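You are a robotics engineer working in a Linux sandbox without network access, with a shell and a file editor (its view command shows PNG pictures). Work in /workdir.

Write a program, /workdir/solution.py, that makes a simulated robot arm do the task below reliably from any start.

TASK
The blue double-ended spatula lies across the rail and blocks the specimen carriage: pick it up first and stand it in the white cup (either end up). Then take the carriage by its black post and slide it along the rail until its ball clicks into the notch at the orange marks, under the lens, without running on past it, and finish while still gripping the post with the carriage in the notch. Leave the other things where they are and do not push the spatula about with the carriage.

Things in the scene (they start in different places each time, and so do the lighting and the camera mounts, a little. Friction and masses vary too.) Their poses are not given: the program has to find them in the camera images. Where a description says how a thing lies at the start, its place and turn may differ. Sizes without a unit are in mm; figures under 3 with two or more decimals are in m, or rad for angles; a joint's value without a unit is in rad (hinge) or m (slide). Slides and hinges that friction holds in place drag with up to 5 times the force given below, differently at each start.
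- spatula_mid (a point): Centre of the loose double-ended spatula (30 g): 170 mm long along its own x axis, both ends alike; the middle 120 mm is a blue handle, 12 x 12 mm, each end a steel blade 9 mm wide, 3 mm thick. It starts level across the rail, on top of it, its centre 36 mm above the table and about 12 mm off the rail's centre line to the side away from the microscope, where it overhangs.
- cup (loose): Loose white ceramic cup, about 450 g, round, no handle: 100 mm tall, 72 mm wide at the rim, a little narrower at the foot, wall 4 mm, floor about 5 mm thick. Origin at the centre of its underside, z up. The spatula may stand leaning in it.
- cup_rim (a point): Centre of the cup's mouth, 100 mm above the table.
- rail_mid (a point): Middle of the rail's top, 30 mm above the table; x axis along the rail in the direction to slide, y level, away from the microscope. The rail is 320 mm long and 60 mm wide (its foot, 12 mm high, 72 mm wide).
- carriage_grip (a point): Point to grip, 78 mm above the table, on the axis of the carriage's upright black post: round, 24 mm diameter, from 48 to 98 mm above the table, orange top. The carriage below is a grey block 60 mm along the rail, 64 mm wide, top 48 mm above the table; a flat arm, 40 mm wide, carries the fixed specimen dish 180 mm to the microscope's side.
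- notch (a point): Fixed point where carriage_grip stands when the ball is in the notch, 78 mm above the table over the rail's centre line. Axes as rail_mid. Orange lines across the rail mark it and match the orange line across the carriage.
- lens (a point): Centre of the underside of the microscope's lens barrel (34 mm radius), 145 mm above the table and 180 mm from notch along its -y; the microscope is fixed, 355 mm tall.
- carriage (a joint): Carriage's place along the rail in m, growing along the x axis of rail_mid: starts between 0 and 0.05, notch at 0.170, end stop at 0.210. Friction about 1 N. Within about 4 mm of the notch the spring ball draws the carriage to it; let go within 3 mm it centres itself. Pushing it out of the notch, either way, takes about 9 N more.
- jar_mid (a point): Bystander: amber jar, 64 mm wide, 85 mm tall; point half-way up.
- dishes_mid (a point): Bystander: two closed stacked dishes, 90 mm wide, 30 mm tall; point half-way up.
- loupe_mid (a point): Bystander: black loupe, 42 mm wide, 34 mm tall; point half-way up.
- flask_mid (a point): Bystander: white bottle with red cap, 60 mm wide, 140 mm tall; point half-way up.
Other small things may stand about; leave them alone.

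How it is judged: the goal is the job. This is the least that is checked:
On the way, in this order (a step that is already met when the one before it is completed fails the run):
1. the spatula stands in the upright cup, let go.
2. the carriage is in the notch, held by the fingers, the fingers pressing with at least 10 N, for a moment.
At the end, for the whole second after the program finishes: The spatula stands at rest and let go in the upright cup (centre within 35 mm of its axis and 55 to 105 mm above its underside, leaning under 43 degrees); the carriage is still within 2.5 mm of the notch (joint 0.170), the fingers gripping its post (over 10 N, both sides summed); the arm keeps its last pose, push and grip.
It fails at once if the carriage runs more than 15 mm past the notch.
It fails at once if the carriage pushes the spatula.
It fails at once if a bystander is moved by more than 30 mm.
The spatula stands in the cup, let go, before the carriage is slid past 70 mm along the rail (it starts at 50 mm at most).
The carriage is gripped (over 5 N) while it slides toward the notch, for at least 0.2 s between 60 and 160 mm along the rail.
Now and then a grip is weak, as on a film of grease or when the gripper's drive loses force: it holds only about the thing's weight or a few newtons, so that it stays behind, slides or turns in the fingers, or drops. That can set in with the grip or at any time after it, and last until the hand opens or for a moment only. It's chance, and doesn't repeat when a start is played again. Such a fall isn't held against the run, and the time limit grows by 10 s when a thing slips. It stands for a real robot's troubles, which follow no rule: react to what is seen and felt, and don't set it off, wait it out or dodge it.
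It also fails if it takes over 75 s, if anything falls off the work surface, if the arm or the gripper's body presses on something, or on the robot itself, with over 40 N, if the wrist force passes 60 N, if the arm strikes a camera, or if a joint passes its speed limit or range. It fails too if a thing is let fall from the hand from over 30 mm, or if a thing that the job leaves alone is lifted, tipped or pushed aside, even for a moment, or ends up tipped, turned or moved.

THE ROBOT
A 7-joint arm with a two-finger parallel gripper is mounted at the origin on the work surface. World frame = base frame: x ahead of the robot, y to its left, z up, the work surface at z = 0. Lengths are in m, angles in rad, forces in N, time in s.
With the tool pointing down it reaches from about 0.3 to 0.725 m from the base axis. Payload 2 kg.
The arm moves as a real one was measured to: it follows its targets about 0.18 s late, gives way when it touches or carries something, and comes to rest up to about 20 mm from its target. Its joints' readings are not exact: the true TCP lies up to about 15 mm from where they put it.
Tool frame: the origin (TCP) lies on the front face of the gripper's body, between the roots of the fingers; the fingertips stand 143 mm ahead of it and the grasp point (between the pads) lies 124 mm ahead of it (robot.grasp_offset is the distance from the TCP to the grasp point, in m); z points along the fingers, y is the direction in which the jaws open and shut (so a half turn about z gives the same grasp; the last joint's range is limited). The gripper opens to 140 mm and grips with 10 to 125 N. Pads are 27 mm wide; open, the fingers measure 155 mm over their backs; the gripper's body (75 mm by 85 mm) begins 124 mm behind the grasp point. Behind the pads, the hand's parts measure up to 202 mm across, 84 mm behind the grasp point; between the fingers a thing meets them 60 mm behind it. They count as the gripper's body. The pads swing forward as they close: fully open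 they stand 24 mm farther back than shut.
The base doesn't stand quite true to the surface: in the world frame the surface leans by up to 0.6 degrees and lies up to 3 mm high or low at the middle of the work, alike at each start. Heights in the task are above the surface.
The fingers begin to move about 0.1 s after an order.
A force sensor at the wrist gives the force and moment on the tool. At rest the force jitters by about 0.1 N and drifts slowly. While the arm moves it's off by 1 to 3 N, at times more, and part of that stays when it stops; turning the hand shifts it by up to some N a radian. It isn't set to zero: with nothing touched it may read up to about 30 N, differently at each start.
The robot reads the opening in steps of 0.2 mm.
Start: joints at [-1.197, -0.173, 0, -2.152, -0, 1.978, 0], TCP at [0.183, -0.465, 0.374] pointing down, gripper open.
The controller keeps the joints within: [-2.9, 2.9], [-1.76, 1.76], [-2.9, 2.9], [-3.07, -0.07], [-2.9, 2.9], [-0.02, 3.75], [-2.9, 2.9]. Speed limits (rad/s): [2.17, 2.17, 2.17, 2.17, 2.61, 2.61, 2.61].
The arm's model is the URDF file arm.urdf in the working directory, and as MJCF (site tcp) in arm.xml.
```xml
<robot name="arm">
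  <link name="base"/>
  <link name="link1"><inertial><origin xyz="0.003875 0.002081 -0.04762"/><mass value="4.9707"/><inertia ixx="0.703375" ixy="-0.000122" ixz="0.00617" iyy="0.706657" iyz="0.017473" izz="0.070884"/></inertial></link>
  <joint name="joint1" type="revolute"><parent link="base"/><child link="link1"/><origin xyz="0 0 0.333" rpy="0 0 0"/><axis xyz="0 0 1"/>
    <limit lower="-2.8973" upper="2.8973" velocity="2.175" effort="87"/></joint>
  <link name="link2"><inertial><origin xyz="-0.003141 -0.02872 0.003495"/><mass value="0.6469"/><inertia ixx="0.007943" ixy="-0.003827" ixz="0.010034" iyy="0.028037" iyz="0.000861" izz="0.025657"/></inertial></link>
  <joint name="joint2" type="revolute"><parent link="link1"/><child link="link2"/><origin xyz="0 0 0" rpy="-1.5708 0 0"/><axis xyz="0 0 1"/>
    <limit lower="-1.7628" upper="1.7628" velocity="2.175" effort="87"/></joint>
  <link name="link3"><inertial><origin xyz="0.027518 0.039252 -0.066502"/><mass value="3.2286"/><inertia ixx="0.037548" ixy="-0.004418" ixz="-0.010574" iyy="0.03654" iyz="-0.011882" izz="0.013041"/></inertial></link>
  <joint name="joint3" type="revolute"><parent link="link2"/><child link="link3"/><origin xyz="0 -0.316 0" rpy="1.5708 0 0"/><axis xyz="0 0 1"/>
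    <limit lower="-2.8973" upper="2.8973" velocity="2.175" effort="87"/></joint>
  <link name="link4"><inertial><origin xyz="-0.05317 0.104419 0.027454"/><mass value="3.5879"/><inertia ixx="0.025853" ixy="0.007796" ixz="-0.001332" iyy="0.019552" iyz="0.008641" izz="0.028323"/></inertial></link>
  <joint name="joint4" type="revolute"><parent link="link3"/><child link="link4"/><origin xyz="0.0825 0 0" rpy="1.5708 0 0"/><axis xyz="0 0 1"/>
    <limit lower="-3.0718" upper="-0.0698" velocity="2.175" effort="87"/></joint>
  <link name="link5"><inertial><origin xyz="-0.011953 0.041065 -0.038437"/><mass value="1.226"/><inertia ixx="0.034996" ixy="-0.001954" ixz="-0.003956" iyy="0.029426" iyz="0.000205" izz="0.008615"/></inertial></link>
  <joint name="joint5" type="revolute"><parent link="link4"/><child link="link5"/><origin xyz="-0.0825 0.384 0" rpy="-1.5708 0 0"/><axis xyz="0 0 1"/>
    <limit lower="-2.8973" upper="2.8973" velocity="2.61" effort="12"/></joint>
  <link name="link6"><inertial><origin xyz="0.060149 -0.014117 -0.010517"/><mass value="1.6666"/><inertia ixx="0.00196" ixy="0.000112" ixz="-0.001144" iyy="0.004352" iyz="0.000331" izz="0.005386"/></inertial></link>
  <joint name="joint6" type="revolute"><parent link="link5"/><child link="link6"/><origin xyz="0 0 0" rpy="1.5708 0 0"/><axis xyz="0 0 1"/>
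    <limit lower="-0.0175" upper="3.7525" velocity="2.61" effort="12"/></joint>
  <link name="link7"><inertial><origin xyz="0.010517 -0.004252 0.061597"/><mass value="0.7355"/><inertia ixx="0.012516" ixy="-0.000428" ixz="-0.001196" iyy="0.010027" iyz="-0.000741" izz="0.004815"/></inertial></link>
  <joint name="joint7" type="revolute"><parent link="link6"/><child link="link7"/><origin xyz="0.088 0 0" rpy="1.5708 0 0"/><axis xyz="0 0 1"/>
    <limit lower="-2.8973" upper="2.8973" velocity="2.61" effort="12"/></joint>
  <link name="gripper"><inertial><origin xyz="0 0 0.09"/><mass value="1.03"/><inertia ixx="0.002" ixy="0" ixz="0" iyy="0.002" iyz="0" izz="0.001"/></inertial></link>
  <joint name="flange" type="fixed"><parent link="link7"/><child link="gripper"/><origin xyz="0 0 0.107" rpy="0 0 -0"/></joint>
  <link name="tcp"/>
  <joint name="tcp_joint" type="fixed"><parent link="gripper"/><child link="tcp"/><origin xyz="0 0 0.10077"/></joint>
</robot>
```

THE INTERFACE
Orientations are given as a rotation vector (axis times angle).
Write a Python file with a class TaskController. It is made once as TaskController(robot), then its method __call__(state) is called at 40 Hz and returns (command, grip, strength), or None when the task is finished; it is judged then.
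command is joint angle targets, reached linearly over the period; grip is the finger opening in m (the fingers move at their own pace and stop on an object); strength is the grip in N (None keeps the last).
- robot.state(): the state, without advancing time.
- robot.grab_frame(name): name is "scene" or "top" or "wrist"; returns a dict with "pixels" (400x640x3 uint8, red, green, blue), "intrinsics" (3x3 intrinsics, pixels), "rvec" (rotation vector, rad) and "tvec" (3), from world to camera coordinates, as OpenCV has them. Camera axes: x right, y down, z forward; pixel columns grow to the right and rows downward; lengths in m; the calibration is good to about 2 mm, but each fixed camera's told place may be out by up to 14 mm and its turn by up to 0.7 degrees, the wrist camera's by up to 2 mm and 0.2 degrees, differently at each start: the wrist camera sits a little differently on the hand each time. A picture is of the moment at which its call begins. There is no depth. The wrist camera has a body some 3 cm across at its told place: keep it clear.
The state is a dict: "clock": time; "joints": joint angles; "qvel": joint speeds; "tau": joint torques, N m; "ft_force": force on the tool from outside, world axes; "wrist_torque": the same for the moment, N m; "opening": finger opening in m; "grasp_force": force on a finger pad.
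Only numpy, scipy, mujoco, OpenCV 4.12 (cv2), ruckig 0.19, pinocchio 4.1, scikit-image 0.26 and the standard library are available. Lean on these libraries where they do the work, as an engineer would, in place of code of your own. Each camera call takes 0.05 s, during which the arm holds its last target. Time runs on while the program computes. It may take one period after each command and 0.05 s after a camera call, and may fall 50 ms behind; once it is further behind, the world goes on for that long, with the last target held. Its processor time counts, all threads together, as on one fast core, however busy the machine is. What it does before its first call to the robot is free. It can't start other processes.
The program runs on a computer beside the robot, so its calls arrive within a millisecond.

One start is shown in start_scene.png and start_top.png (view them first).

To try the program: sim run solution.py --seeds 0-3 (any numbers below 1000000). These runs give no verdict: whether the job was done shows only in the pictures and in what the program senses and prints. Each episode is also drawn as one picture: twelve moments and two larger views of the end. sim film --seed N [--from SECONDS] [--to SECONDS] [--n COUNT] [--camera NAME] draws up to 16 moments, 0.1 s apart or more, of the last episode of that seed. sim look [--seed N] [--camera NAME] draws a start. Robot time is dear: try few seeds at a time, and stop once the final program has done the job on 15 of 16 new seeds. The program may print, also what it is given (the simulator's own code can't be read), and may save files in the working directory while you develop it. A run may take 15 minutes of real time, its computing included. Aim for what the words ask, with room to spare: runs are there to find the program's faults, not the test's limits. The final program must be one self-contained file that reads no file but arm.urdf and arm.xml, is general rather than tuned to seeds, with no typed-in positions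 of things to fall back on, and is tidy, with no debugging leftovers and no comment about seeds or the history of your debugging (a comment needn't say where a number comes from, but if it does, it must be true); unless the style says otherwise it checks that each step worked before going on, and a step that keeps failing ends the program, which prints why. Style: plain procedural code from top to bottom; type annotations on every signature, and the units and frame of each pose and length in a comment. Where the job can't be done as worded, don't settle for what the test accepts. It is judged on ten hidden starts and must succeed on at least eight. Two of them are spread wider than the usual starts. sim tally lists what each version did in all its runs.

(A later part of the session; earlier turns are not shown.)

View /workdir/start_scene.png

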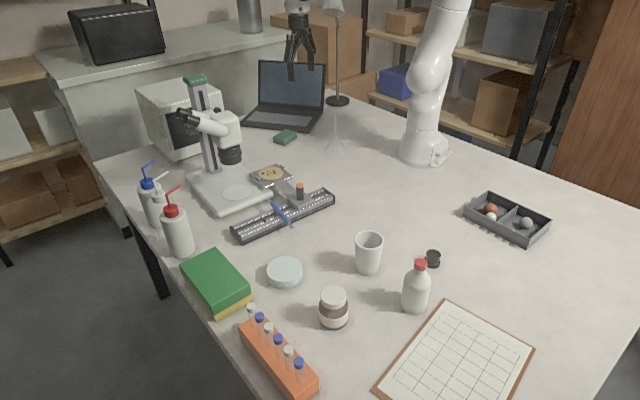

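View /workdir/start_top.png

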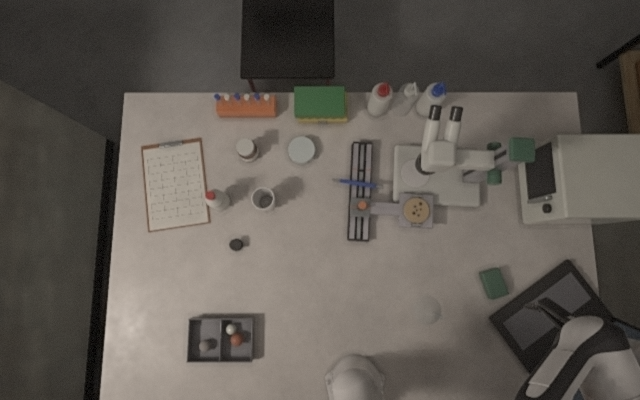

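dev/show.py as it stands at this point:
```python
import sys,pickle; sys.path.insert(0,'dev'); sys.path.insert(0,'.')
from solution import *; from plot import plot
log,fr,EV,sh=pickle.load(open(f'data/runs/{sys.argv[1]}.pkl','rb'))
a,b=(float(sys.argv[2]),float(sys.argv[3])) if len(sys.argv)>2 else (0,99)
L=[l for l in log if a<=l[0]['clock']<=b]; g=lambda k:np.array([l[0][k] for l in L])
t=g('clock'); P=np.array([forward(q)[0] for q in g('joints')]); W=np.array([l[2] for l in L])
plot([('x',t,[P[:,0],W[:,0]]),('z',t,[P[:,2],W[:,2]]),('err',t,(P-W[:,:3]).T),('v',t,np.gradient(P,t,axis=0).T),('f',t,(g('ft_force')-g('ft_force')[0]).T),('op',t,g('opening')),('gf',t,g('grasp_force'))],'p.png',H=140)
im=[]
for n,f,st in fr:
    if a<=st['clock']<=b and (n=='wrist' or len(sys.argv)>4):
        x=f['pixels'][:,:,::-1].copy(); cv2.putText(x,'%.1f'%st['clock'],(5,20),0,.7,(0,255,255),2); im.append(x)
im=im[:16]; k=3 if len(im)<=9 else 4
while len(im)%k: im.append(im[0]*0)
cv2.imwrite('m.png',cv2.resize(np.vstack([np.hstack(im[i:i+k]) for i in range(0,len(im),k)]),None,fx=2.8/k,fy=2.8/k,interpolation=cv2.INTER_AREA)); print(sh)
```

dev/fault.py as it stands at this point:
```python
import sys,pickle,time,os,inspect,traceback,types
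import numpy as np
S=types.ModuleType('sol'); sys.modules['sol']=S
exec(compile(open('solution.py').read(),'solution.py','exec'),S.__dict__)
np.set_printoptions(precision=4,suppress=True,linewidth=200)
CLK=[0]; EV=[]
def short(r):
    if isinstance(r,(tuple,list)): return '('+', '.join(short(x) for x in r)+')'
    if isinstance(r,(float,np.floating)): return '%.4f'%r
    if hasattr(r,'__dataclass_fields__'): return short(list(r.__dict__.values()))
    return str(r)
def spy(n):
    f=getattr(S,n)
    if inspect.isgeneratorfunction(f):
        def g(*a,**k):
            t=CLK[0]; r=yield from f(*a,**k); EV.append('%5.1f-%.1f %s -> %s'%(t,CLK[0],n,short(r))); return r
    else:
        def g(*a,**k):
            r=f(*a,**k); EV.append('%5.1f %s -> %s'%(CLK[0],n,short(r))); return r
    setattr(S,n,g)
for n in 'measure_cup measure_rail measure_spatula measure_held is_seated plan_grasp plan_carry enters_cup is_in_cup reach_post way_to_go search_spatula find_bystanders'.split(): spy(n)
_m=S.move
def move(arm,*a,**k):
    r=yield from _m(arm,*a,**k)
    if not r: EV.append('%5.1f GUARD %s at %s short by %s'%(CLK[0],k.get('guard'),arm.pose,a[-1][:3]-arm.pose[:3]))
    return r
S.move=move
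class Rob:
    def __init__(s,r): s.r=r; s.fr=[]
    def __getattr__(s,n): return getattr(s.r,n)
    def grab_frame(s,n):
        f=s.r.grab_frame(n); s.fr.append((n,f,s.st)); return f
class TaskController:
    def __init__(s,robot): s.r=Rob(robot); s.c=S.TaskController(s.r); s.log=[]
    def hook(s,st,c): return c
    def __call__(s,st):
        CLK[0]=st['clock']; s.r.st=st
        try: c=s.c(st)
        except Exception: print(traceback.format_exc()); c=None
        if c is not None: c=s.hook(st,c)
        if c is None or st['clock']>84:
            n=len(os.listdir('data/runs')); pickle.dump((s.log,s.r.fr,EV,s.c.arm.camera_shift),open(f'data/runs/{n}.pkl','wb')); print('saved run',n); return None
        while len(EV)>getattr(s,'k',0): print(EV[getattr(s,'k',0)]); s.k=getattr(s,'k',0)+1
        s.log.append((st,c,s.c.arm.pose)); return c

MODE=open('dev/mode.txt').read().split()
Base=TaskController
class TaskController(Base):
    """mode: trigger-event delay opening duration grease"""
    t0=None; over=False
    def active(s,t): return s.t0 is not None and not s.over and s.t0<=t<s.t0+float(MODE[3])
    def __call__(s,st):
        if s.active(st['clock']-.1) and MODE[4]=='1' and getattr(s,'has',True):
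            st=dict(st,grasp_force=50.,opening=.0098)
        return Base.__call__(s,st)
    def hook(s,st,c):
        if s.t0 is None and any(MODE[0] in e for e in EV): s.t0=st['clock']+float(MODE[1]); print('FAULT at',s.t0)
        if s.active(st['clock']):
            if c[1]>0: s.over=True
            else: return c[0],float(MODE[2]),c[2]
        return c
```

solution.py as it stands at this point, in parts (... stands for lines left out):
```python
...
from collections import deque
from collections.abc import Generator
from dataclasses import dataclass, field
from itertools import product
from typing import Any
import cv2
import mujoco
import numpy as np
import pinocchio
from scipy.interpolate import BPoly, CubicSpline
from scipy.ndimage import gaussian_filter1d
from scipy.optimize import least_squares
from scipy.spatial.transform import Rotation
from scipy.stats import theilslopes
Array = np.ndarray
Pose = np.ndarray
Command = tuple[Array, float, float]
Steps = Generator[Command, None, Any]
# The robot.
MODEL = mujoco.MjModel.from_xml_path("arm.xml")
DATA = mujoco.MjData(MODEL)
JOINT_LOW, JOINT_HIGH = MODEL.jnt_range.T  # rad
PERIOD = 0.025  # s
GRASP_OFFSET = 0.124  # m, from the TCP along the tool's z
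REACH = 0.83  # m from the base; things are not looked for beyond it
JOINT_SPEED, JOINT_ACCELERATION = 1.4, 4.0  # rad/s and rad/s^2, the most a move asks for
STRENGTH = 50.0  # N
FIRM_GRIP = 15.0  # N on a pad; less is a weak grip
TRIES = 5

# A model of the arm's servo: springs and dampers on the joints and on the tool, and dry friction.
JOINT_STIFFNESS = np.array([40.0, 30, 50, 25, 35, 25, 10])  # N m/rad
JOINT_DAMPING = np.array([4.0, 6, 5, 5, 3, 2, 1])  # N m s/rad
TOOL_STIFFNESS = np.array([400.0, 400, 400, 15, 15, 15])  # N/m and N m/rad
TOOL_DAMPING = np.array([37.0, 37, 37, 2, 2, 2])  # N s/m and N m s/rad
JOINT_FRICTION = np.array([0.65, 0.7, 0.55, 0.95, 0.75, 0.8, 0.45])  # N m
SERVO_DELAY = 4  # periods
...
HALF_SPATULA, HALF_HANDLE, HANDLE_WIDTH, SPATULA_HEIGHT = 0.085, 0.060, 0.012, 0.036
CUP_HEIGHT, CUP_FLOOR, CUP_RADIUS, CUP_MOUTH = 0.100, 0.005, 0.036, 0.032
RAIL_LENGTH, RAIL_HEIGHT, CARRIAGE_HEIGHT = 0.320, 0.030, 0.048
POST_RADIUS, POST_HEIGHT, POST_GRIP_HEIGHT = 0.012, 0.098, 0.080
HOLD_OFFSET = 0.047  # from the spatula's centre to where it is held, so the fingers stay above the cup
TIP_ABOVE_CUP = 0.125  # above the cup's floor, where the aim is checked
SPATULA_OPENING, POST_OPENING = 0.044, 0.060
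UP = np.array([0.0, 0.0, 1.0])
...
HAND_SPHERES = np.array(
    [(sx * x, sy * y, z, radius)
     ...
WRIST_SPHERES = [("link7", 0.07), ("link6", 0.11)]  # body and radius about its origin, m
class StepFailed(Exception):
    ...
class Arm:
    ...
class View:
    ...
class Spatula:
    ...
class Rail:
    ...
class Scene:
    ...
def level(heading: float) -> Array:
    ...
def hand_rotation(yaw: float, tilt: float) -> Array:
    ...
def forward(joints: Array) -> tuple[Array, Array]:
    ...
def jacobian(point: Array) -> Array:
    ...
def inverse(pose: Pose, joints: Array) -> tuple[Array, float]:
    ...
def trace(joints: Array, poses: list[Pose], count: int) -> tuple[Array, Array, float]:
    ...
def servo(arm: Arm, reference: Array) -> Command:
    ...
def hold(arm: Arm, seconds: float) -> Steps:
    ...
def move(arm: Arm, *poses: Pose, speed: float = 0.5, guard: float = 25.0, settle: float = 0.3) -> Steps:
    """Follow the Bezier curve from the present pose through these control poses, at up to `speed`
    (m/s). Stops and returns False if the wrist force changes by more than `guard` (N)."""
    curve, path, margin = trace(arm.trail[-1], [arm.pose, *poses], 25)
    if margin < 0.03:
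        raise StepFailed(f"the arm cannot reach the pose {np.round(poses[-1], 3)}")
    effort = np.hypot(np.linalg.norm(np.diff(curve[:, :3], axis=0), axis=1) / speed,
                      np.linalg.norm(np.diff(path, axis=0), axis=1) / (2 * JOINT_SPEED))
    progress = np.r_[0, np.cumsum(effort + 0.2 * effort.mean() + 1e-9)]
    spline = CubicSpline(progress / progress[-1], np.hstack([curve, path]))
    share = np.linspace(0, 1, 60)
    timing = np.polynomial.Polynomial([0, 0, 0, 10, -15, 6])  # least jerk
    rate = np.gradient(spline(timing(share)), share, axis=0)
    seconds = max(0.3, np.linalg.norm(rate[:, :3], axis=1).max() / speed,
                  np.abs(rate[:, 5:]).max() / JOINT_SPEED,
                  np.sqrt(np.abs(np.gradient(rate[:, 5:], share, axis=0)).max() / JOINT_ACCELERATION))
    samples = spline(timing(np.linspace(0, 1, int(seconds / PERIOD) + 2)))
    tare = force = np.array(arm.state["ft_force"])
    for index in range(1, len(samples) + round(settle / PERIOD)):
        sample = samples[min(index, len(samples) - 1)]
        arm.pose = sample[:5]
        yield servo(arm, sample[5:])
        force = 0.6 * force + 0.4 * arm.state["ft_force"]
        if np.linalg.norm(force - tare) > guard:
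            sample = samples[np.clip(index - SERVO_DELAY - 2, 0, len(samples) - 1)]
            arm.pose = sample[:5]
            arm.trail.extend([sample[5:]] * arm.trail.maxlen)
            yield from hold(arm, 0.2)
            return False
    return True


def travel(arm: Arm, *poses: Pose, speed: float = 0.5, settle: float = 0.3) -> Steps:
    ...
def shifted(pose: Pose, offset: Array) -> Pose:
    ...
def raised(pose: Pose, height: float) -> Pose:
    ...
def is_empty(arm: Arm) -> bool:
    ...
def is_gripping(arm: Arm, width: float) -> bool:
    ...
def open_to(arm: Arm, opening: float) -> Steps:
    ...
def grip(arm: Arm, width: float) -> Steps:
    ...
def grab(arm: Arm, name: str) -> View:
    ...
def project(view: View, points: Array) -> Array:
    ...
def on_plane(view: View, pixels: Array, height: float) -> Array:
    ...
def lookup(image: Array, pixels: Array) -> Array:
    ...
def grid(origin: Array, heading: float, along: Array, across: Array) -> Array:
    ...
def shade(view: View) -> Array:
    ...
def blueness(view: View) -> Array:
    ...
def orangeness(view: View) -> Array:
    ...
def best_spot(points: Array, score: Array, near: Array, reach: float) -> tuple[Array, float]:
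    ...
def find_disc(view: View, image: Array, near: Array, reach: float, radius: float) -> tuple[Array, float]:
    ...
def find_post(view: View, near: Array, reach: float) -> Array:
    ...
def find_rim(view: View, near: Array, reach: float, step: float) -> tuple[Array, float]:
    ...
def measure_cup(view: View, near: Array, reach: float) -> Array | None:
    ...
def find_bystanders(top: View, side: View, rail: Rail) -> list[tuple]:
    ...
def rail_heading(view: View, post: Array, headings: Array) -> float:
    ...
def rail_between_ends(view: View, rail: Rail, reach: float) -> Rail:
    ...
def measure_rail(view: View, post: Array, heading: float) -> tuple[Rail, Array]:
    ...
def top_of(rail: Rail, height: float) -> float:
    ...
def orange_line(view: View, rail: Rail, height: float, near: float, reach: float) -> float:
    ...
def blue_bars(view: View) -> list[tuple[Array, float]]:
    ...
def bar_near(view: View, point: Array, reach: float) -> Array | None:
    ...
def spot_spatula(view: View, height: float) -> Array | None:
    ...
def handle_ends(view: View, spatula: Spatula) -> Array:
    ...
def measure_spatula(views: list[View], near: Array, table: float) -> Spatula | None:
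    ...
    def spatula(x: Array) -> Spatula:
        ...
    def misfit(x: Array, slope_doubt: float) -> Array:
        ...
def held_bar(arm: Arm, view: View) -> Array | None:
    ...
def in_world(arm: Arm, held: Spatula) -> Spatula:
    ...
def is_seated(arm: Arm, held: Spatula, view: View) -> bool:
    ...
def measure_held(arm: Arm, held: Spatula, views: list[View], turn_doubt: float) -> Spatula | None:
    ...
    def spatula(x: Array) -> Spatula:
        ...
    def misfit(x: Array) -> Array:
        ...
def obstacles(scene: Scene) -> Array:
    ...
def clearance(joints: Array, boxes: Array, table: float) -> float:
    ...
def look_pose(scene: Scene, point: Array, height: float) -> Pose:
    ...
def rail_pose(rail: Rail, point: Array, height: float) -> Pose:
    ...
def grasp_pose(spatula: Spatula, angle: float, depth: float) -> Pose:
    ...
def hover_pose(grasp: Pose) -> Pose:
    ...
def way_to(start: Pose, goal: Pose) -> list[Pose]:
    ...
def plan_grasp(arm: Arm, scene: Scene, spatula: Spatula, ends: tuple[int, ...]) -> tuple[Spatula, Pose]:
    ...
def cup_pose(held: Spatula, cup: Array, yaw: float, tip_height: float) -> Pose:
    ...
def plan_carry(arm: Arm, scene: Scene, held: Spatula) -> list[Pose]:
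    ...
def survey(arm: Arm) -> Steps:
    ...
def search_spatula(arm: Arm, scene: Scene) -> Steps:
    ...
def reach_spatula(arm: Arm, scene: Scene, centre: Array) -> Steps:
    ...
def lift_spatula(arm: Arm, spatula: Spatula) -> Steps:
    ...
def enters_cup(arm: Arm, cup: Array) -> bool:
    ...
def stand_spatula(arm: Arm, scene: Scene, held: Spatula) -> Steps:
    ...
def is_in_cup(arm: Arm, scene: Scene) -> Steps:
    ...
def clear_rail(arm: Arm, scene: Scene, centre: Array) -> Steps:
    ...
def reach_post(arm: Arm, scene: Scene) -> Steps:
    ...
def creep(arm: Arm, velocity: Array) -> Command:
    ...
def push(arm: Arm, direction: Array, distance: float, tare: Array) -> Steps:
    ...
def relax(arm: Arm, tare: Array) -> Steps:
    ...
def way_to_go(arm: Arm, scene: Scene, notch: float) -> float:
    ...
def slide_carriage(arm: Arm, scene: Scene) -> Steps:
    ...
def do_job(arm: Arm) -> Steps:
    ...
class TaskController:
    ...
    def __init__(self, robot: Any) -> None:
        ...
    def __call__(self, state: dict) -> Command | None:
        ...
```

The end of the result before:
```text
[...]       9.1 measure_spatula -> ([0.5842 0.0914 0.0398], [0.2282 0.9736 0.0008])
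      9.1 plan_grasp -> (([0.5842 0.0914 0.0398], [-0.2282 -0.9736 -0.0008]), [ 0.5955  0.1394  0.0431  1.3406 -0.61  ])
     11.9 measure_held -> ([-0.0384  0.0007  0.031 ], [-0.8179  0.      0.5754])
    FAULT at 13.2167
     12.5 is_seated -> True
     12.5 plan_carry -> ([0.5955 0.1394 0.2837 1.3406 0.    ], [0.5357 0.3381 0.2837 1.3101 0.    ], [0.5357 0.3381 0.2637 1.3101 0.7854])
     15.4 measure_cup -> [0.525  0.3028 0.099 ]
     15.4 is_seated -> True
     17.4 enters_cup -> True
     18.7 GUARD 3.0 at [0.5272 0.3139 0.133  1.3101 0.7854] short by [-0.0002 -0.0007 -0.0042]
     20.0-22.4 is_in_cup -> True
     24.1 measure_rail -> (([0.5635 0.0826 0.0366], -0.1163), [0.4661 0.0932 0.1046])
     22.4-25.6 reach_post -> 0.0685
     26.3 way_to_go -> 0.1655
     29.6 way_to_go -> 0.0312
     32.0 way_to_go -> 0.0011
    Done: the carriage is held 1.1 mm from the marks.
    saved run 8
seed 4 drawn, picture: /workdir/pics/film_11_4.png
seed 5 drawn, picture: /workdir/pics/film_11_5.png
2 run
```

```bash
cd /workdir; python - <<'E'
s=open('solution.py').read()
def rep(a,b):
    global s
    assert s.count(a)==1,(s.count(a),a); s=s.replace(a,b)
rep("JOINT_SPEED, JOINT_ACCELERATION = 1.4, 4.0  # rad/s and rad/s^2, the most a move asks for","JOINT_SPEED = np.array([1.4] * 4 + [1.8] * 3)  # rad/s, the most a move asks for\nJOINT_ACCELERATION = 4.0  # rad/s^2, likewise")
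rep("np.linalg.norm(np.diff(path, axis=0), axis=1) / (2 * JOINT_SPEED))","np.linalg.norm(np.diff(path, axis=0) / JOINT_SPEED, axis=1) / 2)")
rep("np.abs(rate[:, 5:]).max() / JOINT_SPEED,","np.abs(rate[:, 5:] / JOINT_SPEED).max(),")
open('solution.py','w').write(s)
t=open('dev/fault.py').read()
t=t.replace("            st=dict(st,grasp_force=50.,opening=.0098)","            if round(st['clock']*40)%20==0: print('   true',st['clock'],st['opening'],st['grasp_force'])\n            st=dict(st,grasp_force=50.,opening=.0098)")
open('dev/fault.py','w').write(t)
E
echo "plan_carry 0.7 0.01199 99 1" > dev/mode.txt; sim run dev/fault.py --seeds 6 | grep -v bystanders
```

```text
seed 6: ran (52.22 s, 0.77 s of it while the program computed)
  peaks (forces smoothed over 0.04 s; joint_speed as a share of its limit): {'wrist_N': 7.26, 'joint_speed': 0.69}
  printed:
      5.6 measure_cup -> [0.4003 0.296  0.1037]
      7.7 measure_rail -> (([ 0.5165 -0.108   0.0372], 0.1658), [ 0.447  -0.1193  0.1052])
      7.7 measure_spatula -> ([ 0.5521 -0.0889  0.0429], [-0.1299  0.9915  0.0001])
      7.7 plan_grasp -> (([ 0.5521 -0.0889  0.0429], [ 0.1299 -0.9915 -0.0001]), [ 0.5457 -0.04    0.0462  1.701  -0.6108])
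     10.0 measure_spatula -> ([ 0.5522 -0.0839  0.04  ], [-0.1328  0.9911  0.0008])
     10.0 plan_grasp -> (([ 0.5522 -0.0839  0.04  ], [ 0.1328 -0.9911 -0.0008]), [ 0.5456 -0.035   0.0433  1.704  -0.6101])
     12.9 measure_held -> ([-0.0375  0.0008  0.0307], [-0.8181  0.      0.5751])
    FAULT at 14.191699999999999
     13.5 is_seated -> True
     13.5 plan_carry -> ([ 0.5456 -0.035   0.2857  1.704   0.    ], [0.3958 0.3292 0.2857 1.684  0.    ], [0.3958 0.3292 0.2657 1.684  0.7854])
       true 14.4917 0.012005 0.19616249715909362
       true 14.9917 0.012005 0.0
       true 15.4917 0.012005 0.0
       true 15.9917 0.012005 0.0
       true 16.4917 0.012005 0.0
    The spatula has shifted in the fingers: aiming anew.
     16.9 measure_cup -> [0.3991 0.289  0.1004]
     16.9 is_seated -> False
     16.9 measure_held -> None
       true 17.4917 0.012005 0.0
       true 17.9917 0.012005 0.0
       true 18.4917 0.012005 0.0
       true 18.9917 0.012005 0.0
     19.1 enters_cup -> True
       true 19.4917 0.012005 0.0
       true 19.9917 0.012005 0.0
       true 20.4917 0.012005 0.0
    The spatula is not in the cup.
     21.9-23.9 is_in_cup -> False
     23.9-25.3 search_spatula -> [0.4605 0.1002 0.0272]
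     25.3 measure_spatula -> ([0.4648 0.1064 0.0117], [0.338  0.9412 0.0003])
     25.3 plan_grasp -> (([0.4648 0.1064 0.0117], [-0.338  -0.9412 -0.0003]), [ 0.4822  0.155   0.0291  1.226  -0.2615])
     27.2 measure_spatula -> ([0.4645 0.1075 0.0102], [0.335  0.9422 0.0007])
     27.2 plan_grasp -> (([0.4645 0.1075 0.0102], [-0.335  -0.9422 -0.0007]), [ 0.4818  0.1562  0.0276  1.2292 -0.2611])
     30.1 measure_held -> ([-0.0448  0.0004  0.0306], [-0.9657  0.      0.2595])
     30.7 is_seated -> True
     30.7 plan_carry -> ([0.4818 0.1562 0.2871 1.2292 0.    ], [0.4037 0.3203 0.2871 1.4122 0.    ], [0.4037 0.3203 0.2671 1.4122 1.0814])
     33.8 measure_cup -> None
     33.8 is_seated -> True
     35.9 enters_cup -> True
     37.0 GUARD 3.0 at [0.399  0.2915 0.1406 1.4122 1.0814] short by [-0.0002 -0.0015 -0.0065]
     38.4-40.9 is_in_cup -> True
     43.3 measure_rail -> (([ 0.5144 -0.1086  0.0377], 0.1702), [ 0.445  -0.1204  0.1057])
     40.9-44.8 reach_post -> 0.0689
     45.5 way_to_go -> 0.1393
     48.4 way_to_go -> 0.0309
     50.7 way_to_go -> 0.0007
    Done: the carriage is held 0.7 mm from the marks.
    saved run 9
seed 6 drawn, picture: /workdir/pics/film_12_6.png
1 run
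```

```bash
cd /workdir; echo "plan_carry 0.7 0.011965 99 1" > dev/mode.txt; sim run dev/fault.py --seeds 8 | grep -v -e bystanders -e measure_spat -e plan_grasp
```

```text
seed 8: ran (33.73 s, 0.56 s of it while the program computed)
  peaks (forces smoothed over 0.04 s; joint_speed as a share of its limit): {'wrist_N': 10.36, 'joint_speed': 0.66}
  printed:
      4.7 measure_cup -> [0.5511 0.2376 0.1026]
      5.8 measure_rail -> (([0.5812 0.0967 0.0367], 0.0636), [0.4873 0.0904 0.1047])
     10.6 measure_held -> ([-0.0451  0.0006  0.0125], [-0.9845  0.      0.1751])
    FAULT at 11.9583
     11.3 is_seated -> True
     11.3 plan_carry -> ([0.6141 0.158  0.2818 1.6073 0.    ], [0.5667 0.2785 0.2818 1.1924 0.    ], [0.5667 0.2785 0.2618 1.1924 1.1679])
       true 12.5083 0.012005 0.5262661725282669
       true 13.0083 0.012005 0.5260125361382961
       true 13.5083 0.012005 0.5305643286556005
       true 14.0083 0.012005 0.5196825508028269
       true 14.5083 0.012005 0.5204073619097471
    The spatula has shifted in the fingers: aiming anew.
     14.7 measure_cup -> None
     14.7 is_seated -> False
     14.7 measure_held -> ([-0.0352  0.0016  0.0384], [-0.7414  0.      0.671 ])
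       true 15.0083 0.012005 0.519131775945425
       true 15.5083 0.012005 0.5123173724859953
       true 16.0083 0.012005 0.5084319971501827
     16.1 measure_cup -> [0.5491 0.2328 0.1015]
     16.1 is_seated -> True
       true 16.5083 0.012005 0.5084762256592512
       true 17.0083 0.012005 0.5091910902410746
       true 17.5083 0.012005 0.5082746408879757
       true 18.0083 0.012005 0.5084307119250298
     18.2 enters_cup -> True
       true 18.5083 0.012005 0.5088518746197224
       true 19.0083 0.012005 0.9334217850118876
     19.4 GUARD 3.0 at [0.5474 0.233  0.1399 1.1924 0.7854] short by [-0.0001 -0.0002 -0.0044]
     20.8-23.1 is_in_cup -> True
     24.5 measure_rail -> (([0.5799 0.0964 0.0382], 0.0630), [0.4854 0.0891 0.1062])
     23.1-26.0 reach_post -> 0.0687
     26.7 way_to_go -> 0.1623
     30.0 way_to_go -> 0.0308
     32.3 way_to_go -> 0.0008
    Done: the carriage is held 0.8 mm from the marks.
    saved run 10
seed 8 drawn, picture: /workdir/pics/film_13_8.png
1 run
```

```bash
cd /workdir; python dev/show.py 10 10 24 all; sim film --seed 8 --from 9 --to 21 --n 16
```

View /workdir/m.png

```text
{'top': array([0.01054721, 0.0061523 , 0.00172996]), 'scene': array([-0.00092656, -0.0037047 ,  0.00445683])}
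picture: /workdir/pics/part_0_8.png
```

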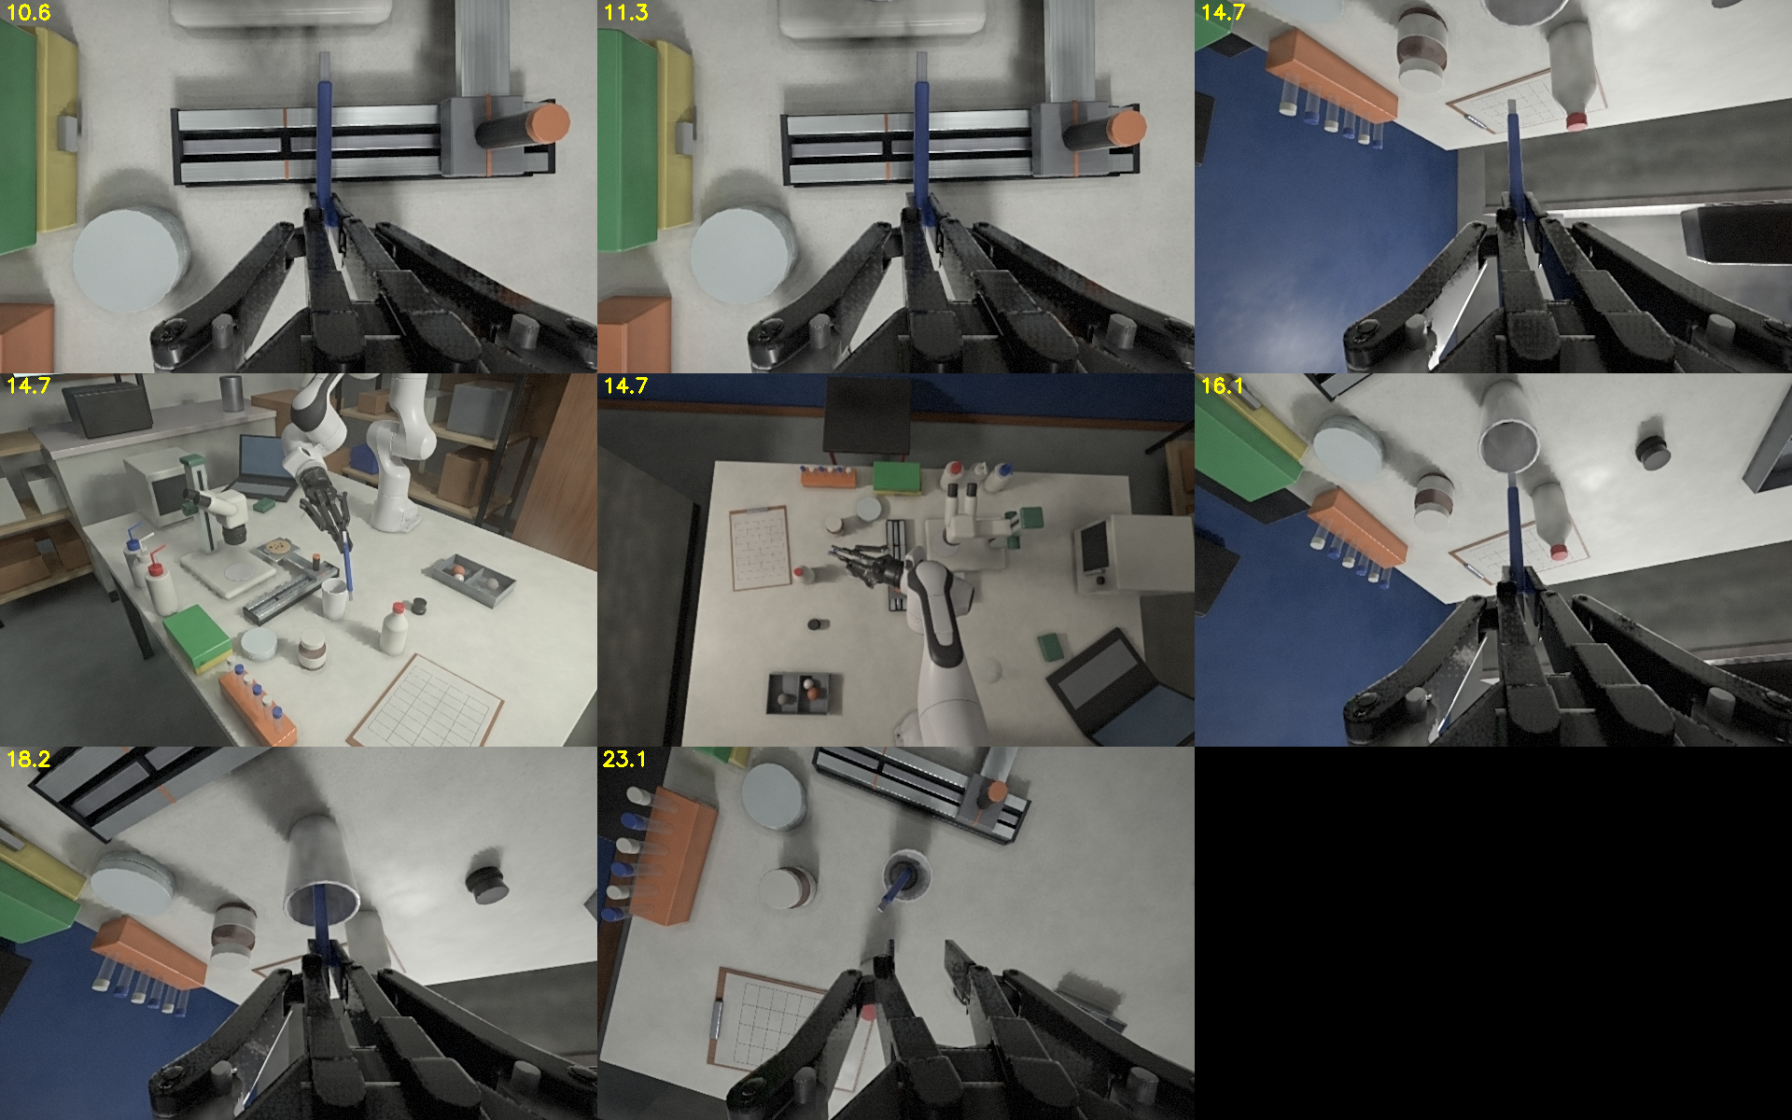

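View /workdir/pics/part_0_8.png

```bash
cd /workdir; F="grep -v -e bystanders -e measure_spat -e plan_grasp -e measure_rail"; echo "plan_carry 0.75 0.011972 0.55 1" > dev/mode.txt; sim run dev/fault.py --seeds 10 | $F;  echo "reach_post 4.4 0.032 99 0" > dev/mode.txt; sim run dev/fault.py --seeds 11 | $F
```

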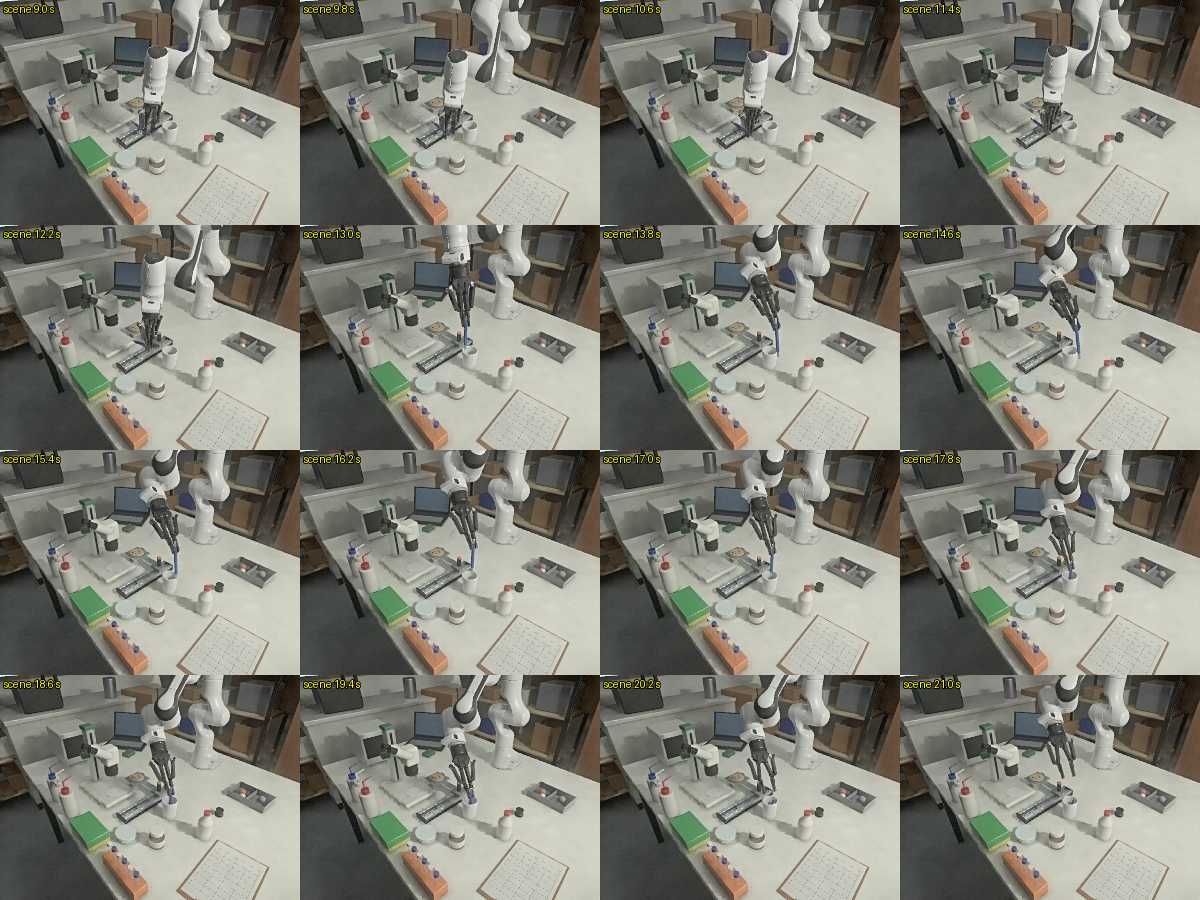

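```text
seed 10: ran (39.79 s, 0.29 s of it while the program computed)
  peaks (forces smoothed over 0.04 s; joint_speed as a share of its limit): {'wrist_N': 9.92, 'joint_speed': 0.65}
  printed:
      4.5 measure_cup -> [0.6737 0.2355 0.1043]
     11.0 measure_held -> ([-0.0378  0.0017  0.0312], [-0.8178  0.      0.5756])
    FAULT at 12.3667
     11.6 is_seated -> True
     11.6 plan_carry -> ([0.5464 0.0194 0.2868 1.8293 0.    ], [0.6612 0.2663 0.2868 1.9071 0.    ], [0.6612 0.2663 0.2668 1.9071 0.7854])
       true 12.4917 0.011515 10.230295211076736
       true 12.9917 0.012005 0.35937240812927485
    The spatula has shifted in the fingers: aiming anew.
     14.3 measure_cup -> [0.6701 0.2324 0.099 ]
     14.3 is_seated -> False
     14.3 measure_held -> ([ 0.03   -0.0172  0.0244], [0.1411 0.     0.99  ])
    The spatula has shifted in the fingers: aiming anew.
     16.0 measure_cup -> None
     16.0 is_seated -> False
     16.0 measure_held -> ([ 0.0247 -0.0248  0.0325], [0.1447 0.     0.9895])
     17.1 GUARD 6.0 at [ 0.6994  0.2209  0.2349  1.9071 -0.1448] short by [ 0.0006  0.0011 -0.0982]
     17.7 measure_cup -> None
     17.7 is_seated -> True
     18.6 GUARD 6.0 at [ 0.7     0.222   0.2347  1.9071 -0.1453] short by [ 0.     0.    -0.098]
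     19.2 measure_cup -> None
     19.2 is_seated -> True
     20.8 GUARD 6.0 at [ 0.7     0.222   0.1642  1.9071 -0.1453] short by [-0.      0.     -0.0275]
     21.9 measure_cup -> None
     21.9 is_seated -> True
     23.5 GUARD 6.0 at [ 0.7     0.222   0.1616  1.9071 -0.1453] short by [ 0.      0.     -0.0249]
     24.7 measure_cup -> None
     24.7 is_seated -> True
     26.3 GUARD 6.0 at [ 0.7     0.222   0.1616  1.9071 -0.1453] short by [ 0.      0.     -0.0249]
     27.4 measure_cup -> None
     27.4 is_seated -> True
     29.1 GUARD 6.0 at [ 0.7     0.222   0.1591  1.9071 -0.1453] short by [ 0.      0.     -0.0224]
     30.2 measure_cup -> None
     30.2 is_seated -> True
     31.8 GUARD 6.0 at [ 0.7     0.222   0.1616  1.9071 -0.1453] short by [ 0.      0.     -0.0249]
     33.0 measure_cup -> None
     33.0 is_seated -> True
     34.6 GUARD 6.0 at [ 0.7     0.222   0.1616  1.9071 -0.1453] short by [ 0.      0.     -0.0249]
     35.7 measure_cup -> None
     35.7 is_seated -> True
     37.3 GUARD 6.0 at [ 0.7     0.222   0.1591  1.9071 -0.1453] short by [ 0.      0.     -0.0224]
    Stopping: the spatula would not go into the cup.
    saved run 11
seed 10 drawn, picture: /workdir/pics/film_14_10.png
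1 run
seed 11: ran (35.38 s, 0.53 s of it while the program computed)
  peaks (forces smoothed over 0.04 s; joint_speed as a share of its limit): {'wrist_N': 12.15, 'joint_speed': 0.65}
  printed:
      5.5 measure_cup -> [0.4522 0.3196 0.1007]
     12.9 measure_held -> ([-0.0393  0.0004  0.0268], [-0.8646  0.      0.5025])
     13.5 is_seated -> True
     13.5 plan_carry -> ([0.6478 0.0507 0.2806 1.0091 0.    ], [0.4594 0.3639 0.2806 1.4006 0.    ], [0.4594 0.3639 0.2606 1.4006 0.8174])
     16.9 measure_cup -> [0.4517 0.3153 0.1017]
     16.9 is_seated -> True
     18.9 enters_cup -> True
     20.1 GUARD 3.0 at [0.454  0.3307 0.1343 1.4006 0.8174] short by [-0.0002 -0.0013 -0.0058]
     21.5-23.8 is_in_cup -> True
    FAULT at 31.7333
     23.8-27.3 reach_post -> 0.0686
     28.0 way_to_go -> 0.1281
     30.7 way_to_go -> 0.0305
    The grip is weak: gripping again.
     33.9 way_to_go -> 0.0009
    Done: the carriage is held 0.9 mm from the marks.
    saved run 12
seed 11 drawn, picture: /workdir/pics/film_15_11.png
1 run
```

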